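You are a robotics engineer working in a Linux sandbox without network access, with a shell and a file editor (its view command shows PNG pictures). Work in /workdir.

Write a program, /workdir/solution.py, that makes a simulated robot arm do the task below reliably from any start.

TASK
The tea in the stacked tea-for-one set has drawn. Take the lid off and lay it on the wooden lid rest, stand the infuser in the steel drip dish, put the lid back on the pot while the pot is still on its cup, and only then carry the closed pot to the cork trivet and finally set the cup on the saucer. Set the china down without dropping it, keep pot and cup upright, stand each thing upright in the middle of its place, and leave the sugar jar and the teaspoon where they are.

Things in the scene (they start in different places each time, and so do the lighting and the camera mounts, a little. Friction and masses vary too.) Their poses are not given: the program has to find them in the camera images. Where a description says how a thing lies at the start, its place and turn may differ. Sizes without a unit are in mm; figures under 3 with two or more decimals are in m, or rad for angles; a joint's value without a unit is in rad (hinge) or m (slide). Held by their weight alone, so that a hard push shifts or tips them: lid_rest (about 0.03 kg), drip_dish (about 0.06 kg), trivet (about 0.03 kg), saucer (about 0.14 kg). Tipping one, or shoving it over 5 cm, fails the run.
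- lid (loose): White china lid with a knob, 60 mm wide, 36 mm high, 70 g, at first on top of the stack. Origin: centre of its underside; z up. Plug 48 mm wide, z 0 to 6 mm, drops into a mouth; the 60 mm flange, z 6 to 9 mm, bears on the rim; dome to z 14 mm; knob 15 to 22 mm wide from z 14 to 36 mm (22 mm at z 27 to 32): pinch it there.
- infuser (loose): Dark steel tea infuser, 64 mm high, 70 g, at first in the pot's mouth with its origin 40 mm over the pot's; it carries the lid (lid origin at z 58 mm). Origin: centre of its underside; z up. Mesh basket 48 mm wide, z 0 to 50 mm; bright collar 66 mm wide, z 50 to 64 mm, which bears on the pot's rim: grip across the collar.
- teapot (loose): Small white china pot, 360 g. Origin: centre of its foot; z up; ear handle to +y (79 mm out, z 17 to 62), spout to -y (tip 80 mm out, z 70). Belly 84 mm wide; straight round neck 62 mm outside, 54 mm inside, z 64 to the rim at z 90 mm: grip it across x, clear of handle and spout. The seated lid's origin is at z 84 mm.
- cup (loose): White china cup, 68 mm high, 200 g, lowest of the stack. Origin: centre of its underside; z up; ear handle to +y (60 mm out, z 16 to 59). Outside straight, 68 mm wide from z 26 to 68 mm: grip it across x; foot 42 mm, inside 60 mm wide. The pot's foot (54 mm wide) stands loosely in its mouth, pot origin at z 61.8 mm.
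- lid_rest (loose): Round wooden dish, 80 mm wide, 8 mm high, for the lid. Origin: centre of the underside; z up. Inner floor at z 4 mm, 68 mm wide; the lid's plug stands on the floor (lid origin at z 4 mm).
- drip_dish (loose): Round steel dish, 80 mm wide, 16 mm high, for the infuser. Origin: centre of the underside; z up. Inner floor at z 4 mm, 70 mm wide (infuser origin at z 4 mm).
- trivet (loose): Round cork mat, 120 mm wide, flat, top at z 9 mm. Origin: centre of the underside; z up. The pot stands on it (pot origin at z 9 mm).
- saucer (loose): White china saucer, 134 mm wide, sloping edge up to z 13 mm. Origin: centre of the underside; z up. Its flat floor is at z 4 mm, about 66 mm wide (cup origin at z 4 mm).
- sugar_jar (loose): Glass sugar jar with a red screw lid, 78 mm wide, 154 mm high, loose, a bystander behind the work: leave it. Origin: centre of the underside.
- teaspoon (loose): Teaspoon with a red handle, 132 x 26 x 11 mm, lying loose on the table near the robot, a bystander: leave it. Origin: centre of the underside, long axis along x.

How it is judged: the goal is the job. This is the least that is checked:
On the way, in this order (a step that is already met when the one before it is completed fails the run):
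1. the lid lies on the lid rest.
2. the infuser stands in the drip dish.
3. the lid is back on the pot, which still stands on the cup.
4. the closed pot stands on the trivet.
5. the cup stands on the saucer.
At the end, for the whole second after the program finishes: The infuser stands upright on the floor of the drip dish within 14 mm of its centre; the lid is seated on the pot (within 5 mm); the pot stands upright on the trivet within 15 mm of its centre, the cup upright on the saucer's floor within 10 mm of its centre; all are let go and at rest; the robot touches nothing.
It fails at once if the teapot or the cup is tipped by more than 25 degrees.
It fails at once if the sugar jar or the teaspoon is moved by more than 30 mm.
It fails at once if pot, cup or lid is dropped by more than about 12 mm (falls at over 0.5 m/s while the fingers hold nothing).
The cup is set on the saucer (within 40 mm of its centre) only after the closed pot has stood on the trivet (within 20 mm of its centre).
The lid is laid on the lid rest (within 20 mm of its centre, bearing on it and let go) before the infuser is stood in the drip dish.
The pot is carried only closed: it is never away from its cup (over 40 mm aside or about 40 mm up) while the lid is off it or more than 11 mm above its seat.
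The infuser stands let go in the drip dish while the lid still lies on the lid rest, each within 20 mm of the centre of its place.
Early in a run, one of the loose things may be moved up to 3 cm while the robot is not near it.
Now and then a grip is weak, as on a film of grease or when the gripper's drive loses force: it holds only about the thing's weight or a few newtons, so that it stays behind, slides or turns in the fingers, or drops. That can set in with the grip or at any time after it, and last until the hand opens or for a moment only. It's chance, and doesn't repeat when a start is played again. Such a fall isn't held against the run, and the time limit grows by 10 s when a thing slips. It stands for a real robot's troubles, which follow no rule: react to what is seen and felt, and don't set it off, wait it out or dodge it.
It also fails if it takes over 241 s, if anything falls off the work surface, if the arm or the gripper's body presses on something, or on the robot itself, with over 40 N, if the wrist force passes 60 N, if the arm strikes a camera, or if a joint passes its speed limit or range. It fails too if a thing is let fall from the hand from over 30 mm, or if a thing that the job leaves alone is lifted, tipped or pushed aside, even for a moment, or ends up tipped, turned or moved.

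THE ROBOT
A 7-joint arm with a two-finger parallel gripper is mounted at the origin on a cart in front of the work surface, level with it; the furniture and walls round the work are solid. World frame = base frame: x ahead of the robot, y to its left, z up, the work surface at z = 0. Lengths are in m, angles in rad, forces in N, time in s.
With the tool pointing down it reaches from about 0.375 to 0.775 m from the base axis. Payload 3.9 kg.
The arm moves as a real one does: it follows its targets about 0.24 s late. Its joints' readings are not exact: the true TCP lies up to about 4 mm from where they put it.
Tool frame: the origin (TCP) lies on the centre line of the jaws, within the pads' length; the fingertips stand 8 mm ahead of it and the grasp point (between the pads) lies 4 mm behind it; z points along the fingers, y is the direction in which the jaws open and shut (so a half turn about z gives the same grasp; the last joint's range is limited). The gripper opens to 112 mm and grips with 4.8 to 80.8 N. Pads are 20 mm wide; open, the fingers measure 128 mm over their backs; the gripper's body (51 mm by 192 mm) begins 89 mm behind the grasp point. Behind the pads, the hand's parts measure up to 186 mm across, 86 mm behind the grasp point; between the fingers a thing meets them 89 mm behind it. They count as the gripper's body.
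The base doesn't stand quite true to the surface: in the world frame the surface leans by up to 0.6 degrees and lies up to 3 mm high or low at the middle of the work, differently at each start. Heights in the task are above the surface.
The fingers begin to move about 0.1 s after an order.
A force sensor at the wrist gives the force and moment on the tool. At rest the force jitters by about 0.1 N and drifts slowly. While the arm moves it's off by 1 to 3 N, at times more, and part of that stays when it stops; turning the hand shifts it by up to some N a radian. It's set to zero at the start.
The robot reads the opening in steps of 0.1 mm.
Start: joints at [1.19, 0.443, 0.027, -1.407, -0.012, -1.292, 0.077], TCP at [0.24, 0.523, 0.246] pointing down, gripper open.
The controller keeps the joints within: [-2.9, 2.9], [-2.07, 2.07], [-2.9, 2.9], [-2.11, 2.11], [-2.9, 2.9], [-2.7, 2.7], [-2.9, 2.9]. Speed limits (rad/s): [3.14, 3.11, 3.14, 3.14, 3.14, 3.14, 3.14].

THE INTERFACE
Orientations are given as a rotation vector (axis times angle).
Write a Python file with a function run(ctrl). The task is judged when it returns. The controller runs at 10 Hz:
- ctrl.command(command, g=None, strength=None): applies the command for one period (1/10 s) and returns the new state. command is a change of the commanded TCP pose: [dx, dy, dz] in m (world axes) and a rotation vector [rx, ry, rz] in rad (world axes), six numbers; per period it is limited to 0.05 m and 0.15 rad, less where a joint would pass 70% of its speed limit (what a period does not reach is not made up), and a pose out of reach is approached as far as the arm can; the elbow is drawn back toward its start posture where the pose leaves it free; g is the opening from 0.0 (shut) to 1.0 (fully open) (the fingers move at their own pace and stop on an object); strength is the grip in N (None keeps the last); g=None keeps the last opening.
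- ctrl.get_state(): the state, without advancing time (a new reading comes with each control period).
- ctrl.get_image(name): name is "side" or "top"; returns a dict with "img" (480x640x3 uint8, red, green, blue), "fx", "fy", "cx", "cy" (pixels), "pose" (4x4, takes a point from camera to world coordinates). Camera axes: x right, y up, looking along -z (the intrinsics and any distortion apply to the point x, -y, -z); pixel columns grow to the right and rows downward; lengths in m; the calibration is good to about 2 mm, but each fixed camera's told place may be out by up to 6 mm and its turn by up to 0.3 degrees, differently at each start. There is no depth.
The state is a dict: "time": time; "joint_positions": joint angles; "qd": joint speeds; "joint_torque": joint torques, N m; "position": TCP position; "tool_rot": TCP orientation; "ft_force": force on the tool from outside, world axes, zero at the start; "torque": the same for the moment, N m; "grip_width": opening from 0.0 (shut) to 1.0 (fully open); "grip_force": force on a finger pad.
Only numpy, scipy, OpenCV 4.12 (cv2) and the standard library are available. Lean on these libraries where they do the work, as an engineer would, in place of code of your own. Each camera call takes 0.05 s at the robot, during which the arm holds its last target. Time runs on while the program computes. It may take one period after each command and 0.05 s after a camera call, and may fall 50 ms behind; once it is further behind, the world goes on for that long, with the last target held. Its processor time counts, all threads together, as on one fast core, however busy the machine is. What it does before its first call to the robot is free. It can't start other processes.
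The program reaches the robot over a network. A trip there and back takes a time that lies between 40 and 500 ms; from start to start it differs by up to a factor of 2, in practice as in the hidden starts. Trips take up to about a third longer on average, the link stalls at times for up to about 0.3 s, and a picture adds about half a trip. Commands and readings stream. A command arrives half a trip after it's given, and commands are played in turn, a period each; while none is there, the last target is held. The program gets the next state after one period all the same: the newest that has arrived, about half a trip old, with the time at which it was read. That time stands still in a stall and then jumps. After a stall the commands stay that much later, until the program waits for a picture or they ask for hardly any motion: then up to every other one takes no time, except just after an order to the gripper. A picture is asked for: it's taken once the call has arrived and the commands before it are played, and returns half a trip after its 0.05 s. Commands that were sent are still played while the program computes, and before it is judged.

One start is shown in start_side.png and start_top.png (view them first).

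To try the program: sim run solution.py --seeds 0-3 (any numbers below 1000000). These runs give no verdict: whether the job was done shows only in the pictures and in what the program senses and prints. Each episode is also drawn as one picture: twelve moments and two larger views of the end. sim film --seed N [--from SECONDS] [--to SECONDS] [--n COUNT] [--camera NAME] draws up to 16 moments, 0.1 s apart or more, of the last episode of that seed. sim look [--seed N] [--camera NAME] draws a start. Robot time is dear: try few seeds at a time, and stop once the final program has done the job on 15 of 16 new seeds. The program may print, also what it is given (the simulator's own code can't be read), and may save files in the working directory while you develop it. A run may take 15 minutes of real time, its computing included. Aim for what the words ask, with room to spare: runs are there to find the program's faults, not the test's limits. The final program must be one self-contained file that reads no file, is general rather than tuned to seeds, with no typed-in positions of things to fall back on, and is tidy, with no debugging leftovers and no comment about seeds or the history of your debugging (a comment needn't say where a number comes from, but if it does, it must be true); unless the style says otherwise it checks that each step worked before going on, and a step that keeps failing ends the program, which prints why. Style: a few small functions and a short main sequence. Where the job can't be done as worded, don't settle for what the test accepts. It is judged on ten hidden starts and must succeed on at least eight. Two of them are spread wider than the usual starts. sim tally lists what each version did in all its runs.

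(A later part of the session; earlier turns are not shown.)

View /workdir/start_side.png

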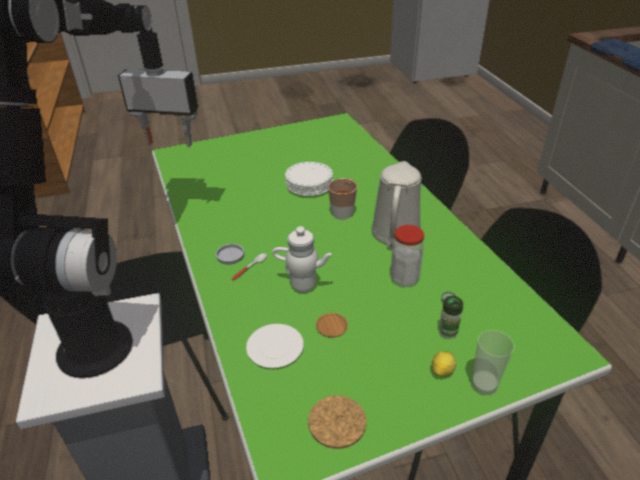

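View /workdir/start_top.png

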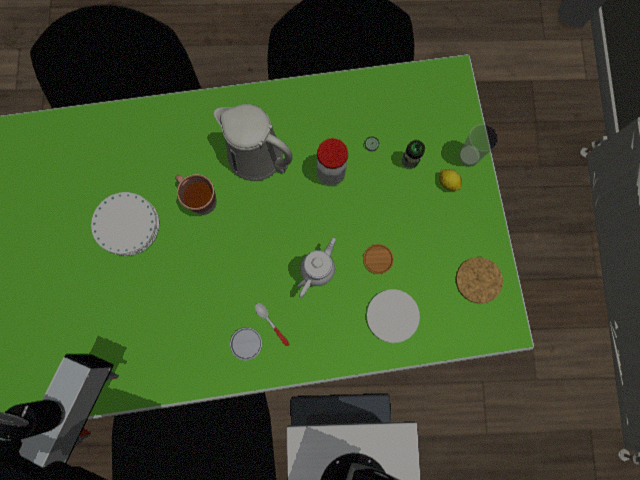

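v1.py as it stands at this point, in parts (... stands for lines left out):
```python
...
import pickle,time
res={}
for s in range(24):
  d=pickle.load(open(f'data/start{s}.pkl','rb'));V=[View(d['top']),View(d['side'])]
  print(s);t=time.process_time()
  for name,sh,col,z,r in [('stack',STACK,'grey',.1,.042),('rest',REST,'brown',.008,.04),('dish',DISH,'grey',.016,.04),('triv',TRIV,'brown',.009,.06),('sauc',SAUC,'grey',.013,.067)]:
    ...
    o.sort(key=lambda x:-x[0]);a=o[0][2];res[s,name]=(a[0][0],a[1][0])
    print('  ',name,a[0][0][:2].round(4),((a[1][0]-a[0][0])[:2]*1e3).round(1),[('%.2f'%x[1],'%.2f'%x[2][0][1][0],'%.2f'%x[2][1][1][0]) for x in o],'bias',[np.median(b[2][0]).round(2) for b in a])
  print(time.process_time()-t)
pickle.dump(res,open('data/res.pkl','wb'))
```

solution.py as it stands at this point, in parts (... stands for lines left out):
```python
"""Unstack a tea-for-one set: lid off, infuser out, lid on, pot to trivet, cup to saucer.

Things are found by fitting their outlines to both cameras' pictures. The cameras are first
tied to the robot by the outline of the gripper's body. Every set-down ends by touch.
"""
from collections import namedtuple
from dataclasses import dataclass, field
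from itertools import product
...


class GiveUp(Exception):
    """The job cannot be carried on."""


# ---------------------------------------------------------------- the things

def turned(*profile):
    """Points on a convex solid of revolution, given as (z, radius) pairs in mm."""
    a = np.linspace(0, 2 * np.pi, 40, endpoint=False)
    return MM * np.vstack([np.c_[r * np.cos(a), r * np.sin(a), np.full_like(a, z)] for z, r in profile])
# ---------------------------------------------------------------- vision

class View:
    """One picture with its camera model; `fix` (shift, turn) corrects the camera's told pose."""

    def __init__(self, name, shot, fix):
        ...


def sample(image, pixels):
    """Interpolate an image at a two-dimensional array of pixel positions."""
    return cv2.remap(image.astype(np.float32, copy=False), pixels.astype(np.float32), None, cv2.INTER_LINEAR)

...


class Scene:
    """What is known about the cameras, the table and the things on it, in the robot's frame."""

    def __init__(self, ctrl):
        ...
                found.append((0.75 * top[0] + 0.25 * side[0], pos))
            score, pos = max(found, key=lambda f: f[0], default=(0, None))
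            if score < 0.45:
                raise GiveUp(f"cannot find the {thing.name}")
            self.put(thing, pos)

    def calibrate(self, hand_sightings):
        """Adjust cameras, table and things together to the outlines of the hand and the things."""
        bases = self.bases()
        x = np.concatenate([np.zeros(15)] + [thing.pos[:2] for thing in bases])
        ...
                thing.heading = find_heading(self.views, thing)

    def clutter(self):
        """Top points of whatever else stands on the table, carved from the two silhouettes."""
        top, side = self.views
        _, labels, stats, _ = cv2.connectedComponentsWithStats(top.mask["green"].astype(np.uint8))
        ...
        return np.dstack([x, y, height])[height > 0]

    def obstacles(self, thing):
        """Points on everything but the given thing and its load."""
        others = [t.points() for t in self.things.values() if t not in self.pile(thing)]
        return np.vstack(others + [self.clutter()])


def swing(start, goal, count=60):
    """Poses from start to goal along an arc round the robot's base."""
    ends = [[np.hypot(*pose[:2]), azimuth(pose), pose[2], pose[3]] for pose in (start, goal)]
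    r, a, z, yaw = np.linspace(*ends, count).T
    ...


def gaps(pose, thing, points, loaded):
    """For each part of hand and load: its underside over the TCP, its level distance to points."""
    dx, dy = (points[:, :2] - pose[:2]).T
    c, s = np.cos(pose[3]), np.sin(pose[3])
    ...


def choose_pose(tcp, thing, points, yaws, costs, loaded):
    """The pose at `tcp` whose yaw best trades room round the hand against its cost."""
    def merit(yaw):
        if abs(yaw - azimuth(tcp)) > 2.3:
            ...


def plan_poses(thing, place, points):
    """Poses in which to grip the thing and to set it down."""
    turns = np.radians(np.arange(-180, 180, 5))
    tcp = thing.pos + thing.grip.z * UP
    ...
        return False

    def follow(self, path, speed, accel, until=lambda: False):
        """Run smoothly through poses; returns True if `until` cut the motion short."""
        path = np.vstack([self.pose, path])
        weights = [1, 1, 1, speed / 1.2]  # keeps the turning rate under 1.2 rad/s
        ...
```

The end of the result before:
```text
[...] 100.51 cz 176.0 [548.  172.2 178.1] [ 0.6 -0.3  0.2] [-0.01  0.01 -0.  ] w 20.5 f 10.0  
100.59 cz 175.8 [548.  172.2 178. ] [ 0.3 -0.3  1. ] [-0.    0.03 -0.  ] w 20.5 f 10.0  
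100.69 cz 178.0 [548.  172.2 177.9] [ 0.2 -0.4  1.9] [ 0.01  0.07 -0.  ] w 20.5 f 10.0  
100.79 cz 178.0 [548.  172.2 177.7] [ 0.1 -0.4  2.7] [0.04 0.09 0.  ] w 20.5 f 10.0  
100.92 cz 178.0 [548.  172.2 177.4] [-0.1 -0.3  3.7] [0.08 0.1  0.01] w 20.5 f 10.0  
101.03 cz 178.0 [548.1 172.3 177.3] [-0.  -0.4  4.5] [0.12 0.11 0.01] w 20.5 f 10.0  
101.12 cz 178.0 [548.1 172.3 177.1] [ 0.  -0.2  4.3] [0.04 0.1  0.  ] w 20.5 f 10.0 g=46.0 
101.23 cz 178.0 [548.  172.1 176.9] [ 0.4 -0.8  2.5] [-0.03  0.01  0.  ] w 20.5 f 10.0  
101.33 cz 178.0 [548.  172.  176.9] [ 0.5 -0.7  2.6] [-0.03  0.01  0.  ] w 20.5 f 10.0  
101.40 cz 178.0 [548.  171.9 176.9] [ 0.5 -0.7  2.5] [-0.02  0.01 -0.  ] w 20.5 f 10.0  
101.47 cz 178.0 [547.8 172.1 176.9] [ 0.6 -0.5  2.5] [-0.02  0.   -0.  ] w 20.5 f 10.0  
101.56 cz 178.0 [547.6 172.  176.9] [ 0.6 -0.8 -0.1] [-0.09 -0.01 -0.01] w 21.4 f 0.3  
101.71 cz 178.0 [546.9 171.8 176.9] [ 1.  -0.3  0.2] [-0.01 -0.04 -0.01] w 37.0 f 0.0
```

```bash
cd /workdir; cp solution.py v1_solution.py; cat > solution.py <<'E'
"""Unstack a tea-for-one set: lid off, infuser out, lid on, pot to trivet, cup to saucer.

Things are found by fitting their outlines to the pictures of both cameras. The cameras are tied
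to the robot by the outline of the gripper's body. Every set-down ends by touch, and every step
is checked with a fresh look before the next one begins.
"""
from collections import namedtuple
from dataclasses import dataclass, field
from itertools import product

import cv2
import numpy as np
from scipy import ndimage
from scipy.optimize import least_squares
from scipy.spatial.transform import Rotation

MM = 1e-3
UP = np.array([0.0, 0.0, 1.0])
PERIOD = 0.1
REACH = (0.34, 0.79)    # distances from the base at which things are looked for
TRAVEL_Z = 0.255        # TCP height at which the empty hand clears the whole stack
MAX_OPENING = 112 * MM
FINGERTIP = 8 * MM      # ahead of the TCP
SENSOR = 235 * MM       # the wrist sensor, behind the TCP
HAND_BODY = MM * np.array(list(product((-25.3, 25.3), (-95, 95), (-99, -201))))  # corners, tool frame
ATTEMPTS = 4
STEPS = (("lid", "lid rest", 10 * MM),  # thing, place, accepted distance from its middle
         ("infuser", "drip dish", 10 * MM),
         ("lid", "pot", 4 * MM),
         ("pot", "trivet", 10 * MM),
         ("cup", "saucer", 7 * MM))


class Retry(Exception):
    """An attempt went wrong with nothing hanging in the fingers; another may mend it."""


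class GiveUp(Exception):
    """The job cannot be carried on."""


# ---------------------------------------------------------------- the things

def turned(*profile):
    """Points on a convex solid of revolution, given as (z, radius) pairs in mm."""
    a = np.linspace(0, 2 * np.pi, 40, endpoint=False)
    return MM * np.vstack([np.c_[r * np.cos(a), r * np.sin(a), np.full_like(a, z)] for z, r in profile])


# z: TCP height over the thing's origin; shut: where the fingers stop if the thing is not between
# them; force: the grip that is asked for; least: the weakest grip the thing may be carried with.
Grip = namedtuple("Grip", "z width shut force least")


@dataclass(eq=False)
class Thing:
    name: str
    colour: str                                # "grey" (china, steel) or "brown" (wood, cork)
    pieces: list                               # convex solids that make up the round body
    seats: dict = field(default_factory=dict)  # height of the origin over each support's, in mm
    grip: Grip = None
    ears: tuple = ()                           # (out, z) in mm along handle and spout
    pos: np.ndarray = field(default_factory=lambda: np.zeros(3))
    heading: float = 0.0                       # direction of the handle
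    on: object = None                          # the thing it stands on; None for the table

    @property
    def radius(self):
        return np.vstack(self.pieces)[:, 0].max()

    @property
    def height(self):
        return np.vstack(self.pieces)[:, 2].max()

    def ear_points(self, heading):
        out, z = MM * np.reshape(self.ears, (-1, 2)).T
        return np.c_[out * np.cos(heading), out * np.sin(heading), z]

    def points(self):
        return self.pos + np.vstack(self.pieces + [self.ear_points(self.heading)])

    def seat(self, support):
        return support.pos + self.seats[support.name] * MM * UP


def make_things():
    belly = turned((0, 27), (6, 30), (14, 37), (24, 41.4), (34, 42), (44, 41), (54, 37.3), (64, 31))
    knob = [turned((14, 7.5), (27, 7.5)), turned((23, 7.5), (27, 11), (32, 11), (36, 7))]
    things = [
        Thing("lid rest", "brown", [turned((0, 40), (8, 40))]),
        Thing("drip dish", "grey", [turned((0, 38), (16, 40))]),
        Thing("trivet", "brown", [turned((0, 60), (9, 60))]),
        Thing("saucer", "grey", [turned((0, 36), (10, 67), (13, 67))]),
        Thing("cup", "grey", [turned((0, 21), (14, 31), (26, 34), (68, 34))],
              {"saucer": 4}, Grip(52 * MM, 68 * MM, 60 * MM, 12, 3),
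              ears=((40, 55), (46, 54), (52, 48), (56, 38), (52, 27), (46, 21), (40, 20))),
        # The fingers stop short of the lid's flange, so a pot that slides out keeps its lid.
        Thing("pot", "grey", [belly, turned((64, 31), (90, 31))],
              {"cup": 61.8, "trivet": 9}, Grip(76 * MM, 62 * MM, 59.5 * MM, 16, 6),
              ears=((48, 58), (58, 57), (68, 52), (75, 40), (68, 28), (58, 22), (48, 21),
                    (-48, 32), (-55, 39), (-61, 48), (-68, 58), (-76, 68))),
        Thing("infuser", "grey", [turned((0, 24), (50, 24)), turned((50, 33), (64, 33))],
              {"pot": 40, "drip dish": 4}, Grip(59 * MM, 66 * MM, 58 * MM, 9, 1)),
        Thing("lid", "grey", [turned((0, 24), (6, 24)), turned((6, 30), (9, 30), (14, 10))] + knob,
              {"infuser": 58, "lid rest": 4, "pot": 84}, Grip(27 * MM, 22 * MM, 10 * MM, 9, 1)),
    ]
    return {thing.name: thing for thing in things}


# ---------------------------------------------------------------- vision

class View:
    """One picture with its camera model; `fix` (shift, turn) corrects the camera's told pose."""

    def __init__(self, name, shot, fix):
        self.name, self.pose, self.fix = name, np.asarray(shot["pose"]), fix
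        self.focal = np.array([shot["fx"], -shot["fy"]])
        self.centre = np.array([shot["cx"], shot["cy"]])
        self.rgb = cv2.GaussianBlur(shot["img"].astype(np.float32), (0, 0), 0.6)
        r, g, b = cv2.split(self.rgb)
        table = g - np.maximum(r, b) > 0.17 * (g + 10)
        grey = np.maximum(r, g) - b < 0.25 * (np.maximum(r, g) + 10)
        masks = {"table": table, "grey": grey, "brown": ~grey & (r > g)}
        self.mask = {colour: mask.astype(np.float32) for colour, mask in masks.items()}

    def project(self, points, fix=None):
        fix = self.fix if fix is None else fix
        q = (points - self.pose[:3, 3] - fix[:3]) @ (cv2.Rodrigues(fix[3:])[0] @ self.pose[:3, :3])
        return self.centre - self.focal * q[..., :2] / q[..., 2:]

    def silhouette(self, solids):
        """Mask of the pixels that convex solids cover."""
        mask = np.zeros(self.rgb.shape[:2], np.float32)
        for solid in solids:
            cv2.fillConvexPoly(mask, cv2.convexHull(self.project(solid).round().astype(np.int32)), 1)
        return mask


def sample(image, pixels):
    """Interpolate an image at a two-dimensional array of pixel positions."""
    return cv2.remap(image, pixels.astype(np.float32), None, cv2.INTER_LINEAR)


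def outline(view, pieces, pos):
    """World points, a pixel apart, round the silhouette of convex pieces, and its image normals."""
    points, normals, hulls = [], [], []
    for piece in pieces:
        uv = view.project(piece + pos)
        i = cv2.convexHull(uv.astype(np.float32), returnPoints=False)[:, 0]
        i = np.r_[i, i[0]]
        side = np.diff(uv[i], axis=0)
        length = np.hypot(*side.T)
        normal = np.c_[side[:, 1], -side[:, 0]] / length[:, None]
        arc = np.r_[0, np.cumsum(length)]
        at = np.arange(0.5, arc[-1])
        points.append(pos + np.column_stack([np.interp(at, arc, axis) for axis in piece[i].T]))
        normals.append(normal[np.searchsorted(arc, at) - 1])
        hulls.append((normal, (normal * uv[i[:-1]]).sum(1)))
    points, normals = np.vstack(points), np.vstack(normals)
    beyond = view.project(points) + 0.3 * normals
    free = np.all([(beyond @ n.T - d).max(1) > 0 for n, d in hulls], axis=0)
    return points[free], normals[free]


# What to look for in a picture; `others` are solids against which its outline does not show.
Shape = namedtuple("Shape", "pieces colour others")


class Edges:
    """The colour edges of a picture that lie within `reach` pixels of a shape's outline."""

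    def __init__(self, view, shape, pos, reach):
        points, normals = outline(view, shape.pieces, pos)
        uv = view.project(points)
        clear = sample(view.silhouette(shape.others), (uv + normals)[None])[0] < 0.2
        t = np.arange(-reach - 2, reach + 2.01, 0.25)
        r, g, b = cv2.split(sample(view.rgb, uv[:, None] + t[:, None] * normals[:, None]))
        tint = np.maximum(r, g) - b if shape.colour == "grey" else g - (r + b) / 2
        purity = tint / (np.maximum(r, g) + 10)
        inner, outer = purity[:, 1:-15], purity[:, 15:-1]
        rise = ndimage.gaussian_filter1d(tint, 1.6, axis=1, order=1)
        before, peak, after = rise[:, 7:-9], rise[:, 8:-8], rise[:, 9:-7]
        good = (peak >= before) & (peak > after) & (peak > 1.2) & (inner < 0.25) & (outer > inner + 0.2)
        found = np.flatnonzero(good.any(1) & clear)
        i = found, np.where(good, np.abs(t[8:-8]), np.inf).argmin(1)[found]
        shift = t[8 + i[1]] + 0.125 * (after[i] - before[i]) / (2 * peak[i] - before[i] - after[i] + 1e-6)
        self.view, self.expected = view, clear.sum()
        self.points, self.normals = points[found] - pos, normals[found]
        self.pixels = uv[found] + shift[:, None] * self.normals

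    def misfit(self, pos, fix=None):
        return ((self.view.project(self.points + pos, fix) - self.pixels) * self.normals).sum(1)


def fit(views, shape, start):
    """Slide a shape level from `start` onto its edges; returns its place and the share they confirm."""
    pos = np.array(start)
    for reach in (5, 3, 2):
        edges = [Edges(view, shape, pos, reach) for view in views]

        def misfit(xy):
            return np.concatenate([e.misfit(np.r_[xy, start[2]]) for e in edges] + [(xy - start[:2]) / 0.01])

        pos[:2] = least_squares(misfit, pos[:2], loss="cauchy", f_scale=reach / 4, x_scale=MM, max_nfev=8).x
    confirmed = sum(np.sum(np.abs(e.misfit(pos)) < 1) for e in edges)
    return pos, confirmed / max(sum(e.expected for e in edges), 40)


def search(views, shape, centre, radius):
    """The spot, level with `centre` and near it, where a shape best fills a patch of its colour."""
    k = np.arange(-radius, radius + MM, 3 * MM)
    shifts = np.array([(x, y, 0) for x, y in product(k, k) if np.hypot(x, y) <= radius])
    score = 0
    for view in views:
        points, normals = (a[::3] for a in outline(view, shape.pieces, centre))
        uv, mask = view.project(points + shifts[:, None]), view.mask[shape.colour]
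        own = mask * (1 - view.silhouette(shape.others))
        score += (sample(own, uv - 1.5 * normals) * (1 - sample(mask, uv + 1.5 * normals))).sum(1)
    return centre + shifts[np.argmax(score)]


def vacated(views, shape, pos):
    """Whether bare table shows where the shape should be."""
    def bare(view):
        points, normals = outline(view, shape.pieces, pos)
        inside = view.project(points) - np.array([1.3, 2.8])[:, None, None] * normals
        return sample(view.mask["table"], inside).min(0).mean()
    return max(map(bare, views)) > 0.1


def disc_candidates(view, shape):
    """Likeliest spots within reach for a disc of the shape's colour and greatest width."""
    step = 3 * MM
    radius, z = max(map(tuple, np.vstack(shape.pieces)[:, ::2]))
    x, y = np.meshgrid(np.arange(0.1, 0.88, step), np.arange(-0.72, 0.72, step))
    k = step * np.arange(-26, 27)
    beyond = np.hypot(*np.meshgrid(k, k)) - radius
    disc, ring = beyond < -3 * MM, (beyond > 3 * MM) & (beyond < 10 * MM)
    plan = sample(view.mask[shape.colour], view.project(np.dstack([x, y, np.full_like(x, z)])))
    score = cv2.filter2D(plan, -1, disc / disc.sum() - 0.7 * ring / ring.sum())
    score[(np.hypot(x, y) < REACH[0]) | (np.hypot(x, y) > REACH[1])] = 0
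    peaks = (score == ndimage.maximum_filter(score, 15)) & (score > 0.4)
    return np.c_[x[peaks], y[peaks]][np.argsort(-score[peaks])[:5]]


def find_heading(views, thing):
    """Direction in which the handle (and the spout opposite it) stand out; the old one if none does."""
    headings = thing.heading + np.radians(np.arange(0, 360, 2))
    ears = thing.pos + np.array([thing.ear_points(h) for h in headings])
    top, side = (sample(view.mask["grey"], view.project(ears)).mean(1) for view in views)
    filled = ndimage.gaussian_filter1d(2 * top + side, 1.5, mode="wrap")
    flanks = (np.roll(filled, 8) + np.roll(filled, -8)) / 2
    return headings[np.argmax(filled - 0.6 * flanks + 0.1 * np.cos(headings - thing.heading))]


class Scene:
    """What is known about the cameras, the table and the things on it, in the robot's frame."""

    def __init__(self, ctrl):
        self.ctrl = ctrl
        self.things = make_things()
        for upper, lower in (("pot", "cup"), ("infuser", "pot"), ("lid", "infuser")):
            self.things[upper].on = self.things[lower]
        self.fix = {"top": np.zeros(6), "side": np.zeros(6)}
        self.plane = np.zeros(3)  # the table's slopes and its height in the middle of the work
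        self.views = self.snap()  # the latest pictures with the arm out of the way
        self.hand_sightings = []

    def snap(self):
        return [View(name, self.ctrl.get_image(name), fix) for name, fix in self.fix.items()]

    def snap_hand(self):
        """Take pictures with the arm at rest in them, and keep them for calibration."""
        views = []
        for name, fix in self.fix.items():
            views.append(View(name, self.ctrl.get_image(name), fix))
            state = self.ctrl.get_state()
            body = Shape([Rotation.from_rotvec(state["tool_rot"]).apply(HAND_BODY)], "hand", [])
            self.hand_sightings.append((views[-1], body, np.array(state["position"])))
        return views

    def on_table(self, xy, plane=None):
        plane = self.plane if plane is None else plane
        return np.array([xy[0], xy[1], plane @ [xy[0] - np.mean(REACH), xy[1], 1]])

    def bases(self):
        """The things that are not nested in another piece of the tea set."""
        return [t for t in self.things.values() if t.on is None or t.on.grip is None]

    def pile(self, thing):
        """A thing and the pieces of the tea set nested in it, from the bottom up."""
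        uppers = [t for t in self.things.values() if t.on is thing and thing.grip]
        return [thing] + [t for upper in uppers for t in self.pile(upper)]

    def shape(self, thing):
        pile = self.pile(thing)
        others = [t for t in self.things.values() if t not in pile and t.colour == "grey"]
        return Shape([piece + t.pos - thing.pos for t in pile for piece in t.pieces], thing.colour,
                     [piece + t.pos for t in others for piece in t.pieces])

    def put(self, thing, pos):
        thing.pos = np.array(pos)
        for upper in self.pile(thing)[1:]:
            upper.pos = upper.seat(upper.on)

    def discover(self):
        """Find the stack and the four places anywhere within reach, with the cameras as told."""
        for thing in reversed(self.bases()):
            self.put(thing, thing.pos)
            shape, found = self.shape(thing), []
            for xy in disc_candidates(self.views[0], shape):
                (pos, top), (_, side) = (fit([view], shape, self.on_table(xy)) for view in self.views)
                found.append((0.7 * top + 0.3 * side, pos))
            score, pos = max(found, key=lambda f: f[0], default=(0, None))
            if score < 0.45:
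                raise GiveUp(f"cannot find the {thing.name}")
            self.put(thing, pos)

    def track(self, thing, views):
        """Follow a thing that may have been shifted a few centimetres; returns whether it shows."""
        shape, start = self.shape(thing), thing.pos
        if vacated(views, shape, start):
            start = search(views, shape, start, 45 * MM)
        pos, share = fit(views, shape, start)
        shows = share > 0.3 and not vacated(views, shape, pos)
        if shows:
            for load in self.things.values():
                if load.on is thing:
                    self.put(load, load.pos + pos - thing.pos)
            self.put(thing, pos)
        return shows

    def recover(self, thing, near, supports):
        """Find a thing that left the fingers at `near`: on one of `supports`, or round about."""
        shape = self.shape(thing)
        guesses = [(s, thing.seat(s), s.radius - 18 * MM) for s in supports]
        guesses += [(None, self.on_table(near) + z * UP, 0.12) for z in (0, 8 * MM)]
        found = [(s, *fit(self.views, shape, search(self.views, shape, centre, radius)))
                 for s, centre, radius in guesses]
        found = [f for f in found if f[2] > 0.45 and not vacated(self.views, shape, f[1])]
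        if found:
            thing.on, pos, _ = max(found, key=lambda f: f[2] + 0.15 * (f[0] is not None))
        else:  # a nested thing shows hardly any outline of its own
            thing.on = min(supports, key=lambda s: level_distance(s.pos, near))
            pos = thing.seat(thing.on)
            if level_distance(pos, near) > 30 * MM or vacated(self.views, shape, pos):
                raise GiveUp(f"the {thing.name} slipped and is not to be seen standing upright")
        self.put(thing, pos)

    def calibrate(self, reaches):
        """Adjust cameras, table and things together to the outlines of the hand and the things."""
        bases = self.bases()
        for reach in reaches:
            hand = [(Edges(view, body, pos, reach), pos) for view, body, pos in self.hand_sightings]
            still = [[Edges(view, self.shape(t), t.pos, reach) for view in self.views] for t in bases]
            lifts = [t.pos - self.on_table(t.pos) for t in bases]

            def places(x):
                return [self.on_table(t.pos[:2] + shift, x[12:15]) + lift
                        for t, shift, lift in zip(bases, x[15:].reshape(-1, 2), lifts)]

            def misfit(x):
                fix = {"top": x[:6], "side": x[6:12]}
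                seen = hand + [(e, pos) for pair, pos in zip(still, places(x)) for e in pair]
                return np.concatenate([e.misfit(pos, fix[e.view.name]) for e, pos in seen] + [x / 0.015])

            x = np.r_[self.fix["top"], self.fix["side"], self.plane, np.zeros(2 * len(bases))]
            x = least_squares(misfit, x, loss="soft_l1", f_scale=reach / 10, x_scale=MM, max_nfev=6).x
            for thing, pos in zip(bases, places(x)):
                self.put(thing, pos)
            self.fix["top"][:], self.fix["side"][:], self.plane = x[:6], x[6:12], x[12:15]

    def update(self):
        """Bring everything up to date with the latest views; returns the things that show in them."""
        showing = [thing for thing in self.bases() if self.track(thing, self.views)]
        self.calibrate([2])
        for thing in self.things.values():
            if thing.ears:
                thing.heading = find_heading(self.views, thing)
        return showing

    def clutter(self):
        """Top points of whatever else stands on the table, carved from the two silhouettes."""
        top, side = self.views
        _, labels, stats, _ = cv2.connectedComponentsWithStats(top.mask["table"].astype(np.uint8))
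        table = cv2.findNonZero((labels == 1 + stats[1:, cv2.CC_STAT_AREA].argmax()).astype(np.uint8))
        foreign = cv2.fillConvexPoly(np.zeros(labels.shape, np.float32), cv2.convexHull(table), 1)
        foreign *= (1 - top.mask["table"]) * (1 - top.silhouette([t.points() for t in self.things.values()]))
        foreign = cv2.morphologyEx(foreign, cv2.MORPH_OPEN, np.ones((7, 7), np.uint8))
        cell = 10 * MM
        x, y = np.meshgrid(np.arange(0.2, 0.95, cell), np.arange(-0.7, 0.7, cell))
        layers = [np.dstack([x, y, np.full_like(x, z)]) for z in np.arange(cell, TRAVEL_Z, cell)]
        filled = [sample(foreign, top.project(layer)) - sample(side.mask["table"], side.project(layer)) > 0.5
                  for layer in layers]
        height = ndimage.maximum_filter(cell * np.cumprod(filled, axis=0).sum(0), 3)
        return np.dstack([x, y, height])[height > 0]

    def obstacles(self, thing=None):
        """Points on everything but the given thing and its load."""
        spared = self.pile(thing) if thing else []
        return np.vstack([t.points() for t in self.things.values() if t not in spared] + [self.clutter()])


# ---------------------------------------------------------------- planning
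# A pose is (x, y, z, yaw): the tool points down and its x axis, across the jaws, heads along yaw.

def azimuth(pos):
    return np.arctan2(pos[1], pos[0])


def level_distance(a, b):
    return np.linalg.norm(np.asarray(a)[..., :2] - b[:2], axis=-1)


def raised(pose, height):
    return pose + [0, 0, height, 0]


def swing(start, goal):
    """Poses from start to goal along an arc round the robot's base."""
    ends = [[np.hypot(*pose[:2]), azimuth(pose), pose[2], pose[3]] for pose in (start, goal)]
    r, a, z, yaw = np.linspace(*ends, 60).T
    return np.c_[r * np.cos(a), r * np.sin(a), z, yaw]


def gaps(pose, thing, points, loaded):
    """For each part of hand and load: its underside over the TCP, its level distance to points."""
    dx, dy = (points[:, :2] - pose[:2]).T
    c, s = np.cos(pose[3]), np.sin(pose[3])
    local = np.abs(np.c_[c * dx + s * dy, c * dy - s * dx])
    boxes = [(90 * MM, 26 * MM, 96 * MM), (-FINGERTIP, 12 * MM, thing.grip.width / 2 + 28 * MM)]
    if loaded and thing.ears:
        boxes.append((14 * MM - thing.grip.z, (np.abs(thing.ears)[:, 0].max() + 4) * MM, 15 * MM))
    parts = [(z, np.linalg.norm(np.maximum(local - half, 0), axis=1)) for z, *half in boxes]
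    if loaded:
        parts.append((-thing.grip.z, np.maximum(np.hypot(dx, dy) - thing.radius, 0)))
    return parts


def choose_pose(tcp, thing, points, yaws, costs, loaded):
    """The pose at `tcp` whose yaw best trades room round the hand against its cost."""
    ample = 40 * MM

    def room(yaw):
        return sum(np.sqrt(gap[points[:, 2] > tcp[2] + z - 6 * MM].min(initial=ample) / ample)
                   for z, gap in gaps(np.r_[tcp, yaw], thing, points, loaded))

    merit = np.where(np.abs(yaws - azimuth(tcp)) < 2.1, [room(yaw) for yaw in yaws] - costs, -np.inf)
    return np.r_[tcp, yaws[merit.argmax()]]


def plan_poses(thing, place, points):
    """Poses in which to grip the thing and to set it down."""
    turns = np.radians(np.arange(-180, 180, 3))
    tcp = thing.pos + thing.grip.z * UP
    yaws = azimuth(tcp) + turns
    costs = 0.04 * np.abs(turns - 0.7)  # turned so far, the hand shows well in both cameras
    if thing.ears:
        askew = np.abs(np.sin(yaws - thing.heading))
        costs += np.where(askew < 0.7, 0.4 * askew, np.inf)
    pick = choose_pose(tcp, thing, points, yaws, costs, False)
    tcp = thing.seat(place) + thing.grip.z * UP
    yaws = pick[3] - azimuth(pick) + azimuth(tcp) + turns
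    return pick, choose_pose(tcp, thing, points, yaws, 0.06 * np.abs(turns), True)


def plan_carry(load, pick, drop, points):
    """A path from over `pick` to over `drop` that keeps the load low but clear of obstacles."""
    thing, top = load[0], load[-1]
    path = swing(pick, drop)
    lowest = np.array([max(points[gap < 25 * MM, 2].max(initial=0) + 27 * MM - z
                           for z, gap in gaps(pose, thing, points, True)) for pose in path])
    # Should the load fall, the fingertips pass over it.
    lowest = np.maximum(lowest, top.pos[2] + top.height - thing.pos[2] + FINGERTIP + 15 * MM)
    along = np.r_[0, np.cumsum(np.hypot(*np.diff(path[:, :2], axis=0).T))]
    ramped = (lowest - 1.2 * np.abs(along - along[:, None])).max(1)
    path[:, 2] = ndimage.uniform_filter1d(ndimage.maximum_filter1d(ramped, 5), 5, mode="nearest")
    return path


def free_spot(points, bearing):
    """A spot within easy reach, close to a bearing and well away from everything tall."""
    tall = points[points[:, 2] > 35 * MM]
    spots = [(abs(a - bearing) + 2 * abs(r - 0.55), r * np.cos(a), r * np.sin(a))
             for r, a in product(np.arange(0.45, 0.64, 0.03), np.arange(-0.7, 0.9, 0.05))]
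    return next((spot[1:] for spot in sorted(spots) if level_distance(tall, spot[1:]).min() > 0.15), None)


# ---------------------------------------------------------------- the arm

class Arm:
    def __init__(self, ctrl):
        self.ctrl, self.state = ctrl, ctrl.get_state()
        self.turn = Rotation.from_rotvec(self.state["tool_rot"])
        self.pose = np.r_[self.state["position"], azimuth(self.turn.apply([1, 0, 0]))]  # as commanded
        self.home = self.pose.copy()

    @property
    def opening(self):
        return self.state["grip_width"] * MAX_OPENING

    def step(self, pose=None, opening=None, force=None):
        pose = self.pose if pose is None else pose
        turn = Rotation.from_euler("xz", [np.pi, pose[3]])
        change = np.r_[pose[:3] - self.pose[:3], (turn * self.turn.inv()).as_rotvec()]
        self.state = self.ctrl.command(change, None if opening is None else opening / MAX_OPENING, force)
        self.pose, self.turn = np.array(pose), turn

    def wait(self, seconds, until=lambda: False):
        """Hold still; returns True if `until` cut the wait short."""
        for _ in range(round(seconds / PERIOD)):
            self.step()
            if until():
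                return True
        return False

    def follow(self, path, speed, accel, until=lambda: False):
        """Run smoothly through poses; returns True if `until` cut the motion short."""
        path = np.vstack([self.pose, path])
        weights = [1, 1, 1, speed / 1.2]  # keeps the turning rate under 1.2 rad/s
        along = np.r_[0, np.cumsum(np.linalg.norm(np.diff(path, axis=0) * weights, axis=1))]
        speed = min(speed, np.sqrt(along[-1] * accel) + MM)
        cruise, ramp = (max(int(np.ceil(t / PERIOD)), 1) for t in (along[-1] / speed, speed / accel))
        progress = np.cumsum(np.convolve(np.ones(cruise), np.ones(ramp))) / (cruise * ramp)
        for at in along[-1] * progress:
            self.step(np.array([np.interp(at, along, axis) for axis in path.T]))
            if until():
                return True
        return False

    def travel(self, goal):
        """Take the empty hand up, over everything and down to `goal`."""
        self.follow([np.r_[self.pose[:2], TRAVEL_Z, self.pose[3]]], 0.3, 0.6)
        self.follow(swing(self.pose, np.r_[goal[:2], TRAVEL_Z, goal[3]]), 0.45, 0.9)
        self.follow([goal], 0.25, 0.5)

    def sync(self):
        """With the arm at rest and free, take its measured place as the commanded one."""
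        self.state = self.ctrl.get_state()
        self.pose[:3] = self.state["position"]

    def settle(self, tolerance):
        """Wait until the arm has caught up with its target; returns whether it did."""
        return self.wait(2.5, lambda: np.linalg.norm(self.state["position"] - self.pose[:3]) < tolerance
                         and np.abs(self.state["qd"]).max() < 0.03)

    def feel(self, periods):
        """Mean force and moment on the tool while holding still."""
        readings = []
        for _ in range(periods):
            self.step()
            readings.append(np.r_[self.state["ft_force"], self.state["torque"]])
        return np.mean(readings, axis=0)

    def ease_off(self, height=0.0):
        """Take back the part of a descent that a contact has blocked."""
        self.step(np.r_[self.pose[:2], self.state["position"][2] + height, self.pose[3]])


# ---------------------------------------------------------------- the job

class Slipped(Retry):
    def __init__(self, where):
        super().__init__("it slipped from the fingers")
        self.where = np.array(where)


def check_held(arm, thing):
    if arm.opening < thing.grip.shut + 0.3 * MM:
        raise Slipped(arm.state["position"])


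def learn_cameras(arm, scene):
    """Show the hand to the cameras over the stack and low on either side, and calibrate them."""
    points = scene.obstacles()
    spots = [np.r_[xy, 70 * MM] for xy in (free_spot(points, 0.55), free_spot(points, -0.4)) if xy]
    for tcp in sorted(spots + [np.r_[scene.things["cup"].pos[:2], TRAVEL_Z]], key=azimuth):
        arm.travel(np.r_[tcp, azimuth(tcp) + 0.7])
        arm.settle(2 * MM)
        scene.snap_hand()
        arm.sync()
    arm.travel(arm.home)
    scene.calibrate([8, 5, 3])


def glance(scene, thing):
    """Look again, with the hand over it, at a thing or its stack; returns how far it has been moved."""
    base = next(t for t in scene.bases() if thing in scene.pile(t))
    before, shape, views = base.pos, scene.shape(base), scene.snap_hand()
    if vacated(views, shape, before) or level_distance(fit(views, shape, before)[0], before) > 5 * MM:
        scene.track(base, views)
    return base.pos - before


def grasp(arm, scene, thing, pose):
    grip = thing.grip
    arm.step(opening=grip.width + 32 * MM, force=grip.force)
    arm.travel(raised(pose, scene.pile(thing)[-1].points()[:, 2].max() + 20 * MM - pose[2]))
    arm.settle(2 * MM)
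    if np.linalg.norm(glance(scene, thing)) > 5 * MM:
        raise Retry("it was moved")
    arm.follow([pose], 0.08, 0.2)
    arm.settle(0.8 * MM)
    arm.step(opening=grip.shut)
    arm.wait(2.5, lambda: arm.opening < grip.width + 2 * MM)
    arm.wait(0.3)
    if not grip.shut + 0.3 * MM < arm.opening < grip.width + 4 * MM:
        raise Retry("the fingers did not close on it properly")
    if arm.state["grip_force"] < 0.5 * grip.force:
        raise Retry("the grip was weak")


def touch_down(arm, thing, pose, free):
    """Creep down until the load bears on something; returns the force and moment this adds to `free`."""
    def touching():
        check_held(arm, thing)
        return arm.state["ft_force"][2] > free[2] + 1.1

    if arm.pose[2] > pose[2] + 10 * MM and arm.follow([raised(pose, 5 * MM)], 0.012, 0.04, touching):
        arm.wait(1.0)  # the load hangs low in the fingers, which slide down it as the arm runs out
        arm.ease_off(2 * MM)
        arm.settle(MM)
    if not arm.follow([raised(pose, -9 * MM)], 0.002, 0.04, touching):
        raise Retry("it was not felt to touch down")
    arm.ease_off(-0.3 * MM)
    return arm.feel(6) - free


def set_down(arm, thing, pose, plugs_in):
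    """Lower the load by touch; a plug that lands on the rim of its mouth is steered off it."""
    free = arm.feel(4)
    for _ in range(ATTEMPTS):
        push = touch_down(arm, thing, pose, free)
        if not plugs_in or arm.pose[2] < pose[2] + 2.5 * MM:
            return
        lever = SENSOR + thing.grip.z
        contact = np.array([-push[4] - lever * push[0], push[3] - lever * push[1]])
        pose = pose - 2.5 * MM * np.r_[contact / np.linalg.norm(contact), 0, 0]
        arm.follow([np.r_[arm.pose[:2], raised(pose, 9 * MM)[2:]], raised(pose, 9 * MM)], 0.01, 0.05)
        arm.settle(0.8 * MM)
    raise Retry("it did not drop into its seat")


def release(arm, thing):
    arm.step(opening=thing.grip.width + 28 * MM)
    arm.wait(3.0, lambda: arm.opening > thing.grip.width + 12 * MM)


def transfer(arm, scene, thing, place):
    """Grip a thing, carry it to its place and lower it until it stands there."""
    points = scene.obstacles(thing)
    pick, drop = plan_poses(thing, place, points)
    path = plan_carry(scene.pile(thing), pick, drop, points)
    grasp(arm, scene, thing, pick)
    arm.follow(path[:1], 0.1, 0.25, lambda: check_held(arm, thing))
    arm.wait(1.5, lambda: check_held(arm, thing) or arm.state["position"][2] > path[0, 2] - 3 * MM)
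    if arm.state["grip_force"] < thing.grip.least:
        set_down(arm, thing, pick, False)
        raise Retry("the grip grew weak")
    arm.follow(path, 0.22, 0.4, lambda: check_held(arm, thing))
    slide = thing.height - thing.grip.z + FINGERTIP  # the most it can have sunk in the fingers
    arm.follow([raised(drop, slide + 6 * MM)], 0.12, 0.3, lambda: check_held(arm, thing))
    arm.wait(0.5, lambda: check_held(arm, thing))
    arm.settle(1.5 * MM)
    thing.heading += drop[3] - pick[3]
    drop[:2] += glance(scene, place)[:2]
    arm.follow([np.r_[drop[:2], arm.pose[2:]]], 0.05, 0.2)
    arm.settle(MM)
    set_down(arm, thing, drop, plugs_in=place.grip is not None)


def attempt(arm, scene, thing, place, tolerance):
    """Try one step and look at the result; returns what went wrong, or None."""
    trouble = None
    try:
        transfer(arm, scene, thing, place)
    except Retry as error:
        trouble = error
    if not isinstance(trouble, Slipped) and level_distance(arm.pose, place.pos) < 12 * MM:
        thing.on = place
        scene.put(thing, np.r_[arm.pose[:2], thing.seat(place)[2]])
    release(arm, thing)
    arm.travel(arm.home)
    scene.views = scene.snap()
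    if isinstance(trouble, Slipped):
        scene.recover(thing, trouble.where, [s for s in (thing.on, place) if s])
    shows = thing in scene.update()
    in_place = (thing.on is place and level_distance(thing.pos, place.pos) < tolerance
                and not vacated(scene.views, scene.shape(thing), thing.pos))
    if in_place and (shows or trouble is None):
        return None
    return trouble or "it does not stand in the middle of its place"


def do_step(arm, scene, thing, place, tolerance):
    for _ in range(ATTEMPTS):
        trouble = attempt(arm, scene, thing, place, tolerance)
        print(f"{arm.state['time']:5.1f} s  {thing.name} to {place.name}: {trouble or 'done'}")
        if trouble is None:
            return
    raise GiveUp(f"the {thing.name} did not get to the {place.name} in {ATTEMPTS} attempts: {trouble}")


def run(ctrl):
    scene = Scene(ctrl)
    arm = Arm(ctrl)
    try:
        scene.discover()
        learn_cameras(arm, scene)
        scene.views = scene.snap()
        scene.update()
        for thing, place, tolerance in STEPS:
            do_step(arm, scene, scene.things[thing], scene.things[place], tolerance)
    except GiveUp as reason:
        print("Stopped:", reason)
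E
cat > t_disc.py <<'E'
import pickle,time
from solution import *
res=pickle.load(open('data/res.pkl','rb'));N={'cup':'stack','lid rest':'rest','drip dish':'dish','trivet':'triv','saucer':'sauc'};out=[]
for s in range(24):
  d=pickle.load(open(f'data/start{s}.pkl','rb'))
  class C:
    def get_image(self,n): return d[n]
  t=time.process_time();sc=Scene(C());sc.discover();t=time.process_time()-t
  pot=sc.things['pot'];pot.heading=find_heading(sc.views,pot);P=sc.obstacles()
  print(s,'%.1f'%t,[round(1e3*float(level_distance(sc.things[k].pos,res[s,v][0])),1) for k,v in N.items()],np.round(free_spot(P,.55),2),np.round(free_spot(P,-.4),2))
  v=sc.views[0];u=v.project(pot.pos+.04*UP);M=np.array([[3,0,150-3*u[0]],[0,3,150-3*u[1]]]);im=cv2.warpAffine(d['top']['img'][...,::-1],M,(300,300),flags=cv2.INTER_CUBIC)
  for q in v.project(pot.pos+pot.ear_points(pot.heading)): cv2.circle(im,tuple(np.round(M@np.r_[q,1]).astype(int)),2,(255,0,255),-1)
  out.append(im)
cv2.imwrite('m.png',np.vstack([np.hstack(out[i:i+6]) for i in range(0,24,6)]))
E
python3 t_disc.py
```

View /workdir/m.png

```text
0 1.2 [0.3, 0.8, 0.0, 0.1, 0.1] [0.43 0.33] [ 0.5  -0.21]
1 1.0 [0.3, 0.9, 0.3, 0.1, 0.0] [0.46 0.28] [ 0.51 -0.25]
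2 1.1 [0.1, 0.5, 0.2, 0.1, 0.0] [0.56 0.21] [ 0.5  -0.21]
3 1.2 [0.1, 1.2, 0.1, 0.1, 0.1] [0.46 0.28] [ 0.52 -0.16]
4 1.1 [0.2, 0.9, 0.1, 0.0, 0.0] [0.51 0.19] [ 0.5  -0.21]
5 1.1 [0.1, 1.2, 0.1, 0.2, 0.3] [0.46 0.28] [ 0.49 -0.23]
6 1.1 [0.4, 0.7, 0.1, 0.1, 0.1] [0.52 0.36] [ 0.49 -0.23]
7 1.2 [0.1, 0.9, 0.1, 0.1, 0.1] [0.47 0.32] [ 0.5  -0.21]
8 1.2 [0.3, 0.7, 0.1, 0.1, 0.1] [0.46 0.28] [ 0.46 -0.28]
9 1.2 [0.1, 1.1, 0.3, 0.1, 0.3] [0.46 0.28] [ 0.46 -0.28]
10 1.2 [1.2, 1.3, 0.1, 0.1, 0.0] [0.52 0.36] [ 0.52 -0.13]
11 1.2 [0.1, 0.9, 0.3, 0.1, 0.1] [0.49 0.23] [ 0.5  -0.21]
12 1.2 [0.0, 1.4, 0.2, 0.1, 0.1] [0.46 0.28] [ 0.49 -0.23]
13 1.3 [0.2, 0.6, 0.0, 0.1, 0.1] [0.46 0.28] [ 0.45 -0.3 ]
14 1.2 [0.1, 0.6, 0.1, 0.1, 0.1] [0.46 0.28] [ 0.38 -0.24]
15 0.8 [0.1, 0.8, 0.3, 0.1, 0.1] [0.51 0.31] [ 0.5  -0.21]
16 0.7 [0.0, 0.4, 0.2, 0.1, 0.1] [0.46 0.28] [ 0.5  -0.21]
17 0.8 [0.1, 0.8, 0.3, 0.1, 0.4] [0.46 0.28] [ 0.5  -0.21]
18 0.8 [0.2, 1.3, 0.2, 0.1, 0.0] [0.4  0.37] [ 0.5  -0.21]
19 0.7 [0.1, 0.7, 0.1, 0.5, 0.1] [0.46 0.28] [ 0.5  -0.21]
20 0.7 [0.1, 0.6, 0.0, 0.2, 0.4] [0.46 0.28] [ 0.5  -0.27]
21 0.8 [0.1, 0.7, 0.2, 0.1, 0.2] [0.46 0.28] [0.54 0.03]
22 0.7 [0.2, 1.1, 0.0, 0.1, 0.2] [0.46 0.28] [ 0.5  -0.21]
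23 0.7 [0.2, 0.8, 0.2, 0.0, 0.2] [0.46 0.28] [ 0.54 -0.2 ]
```

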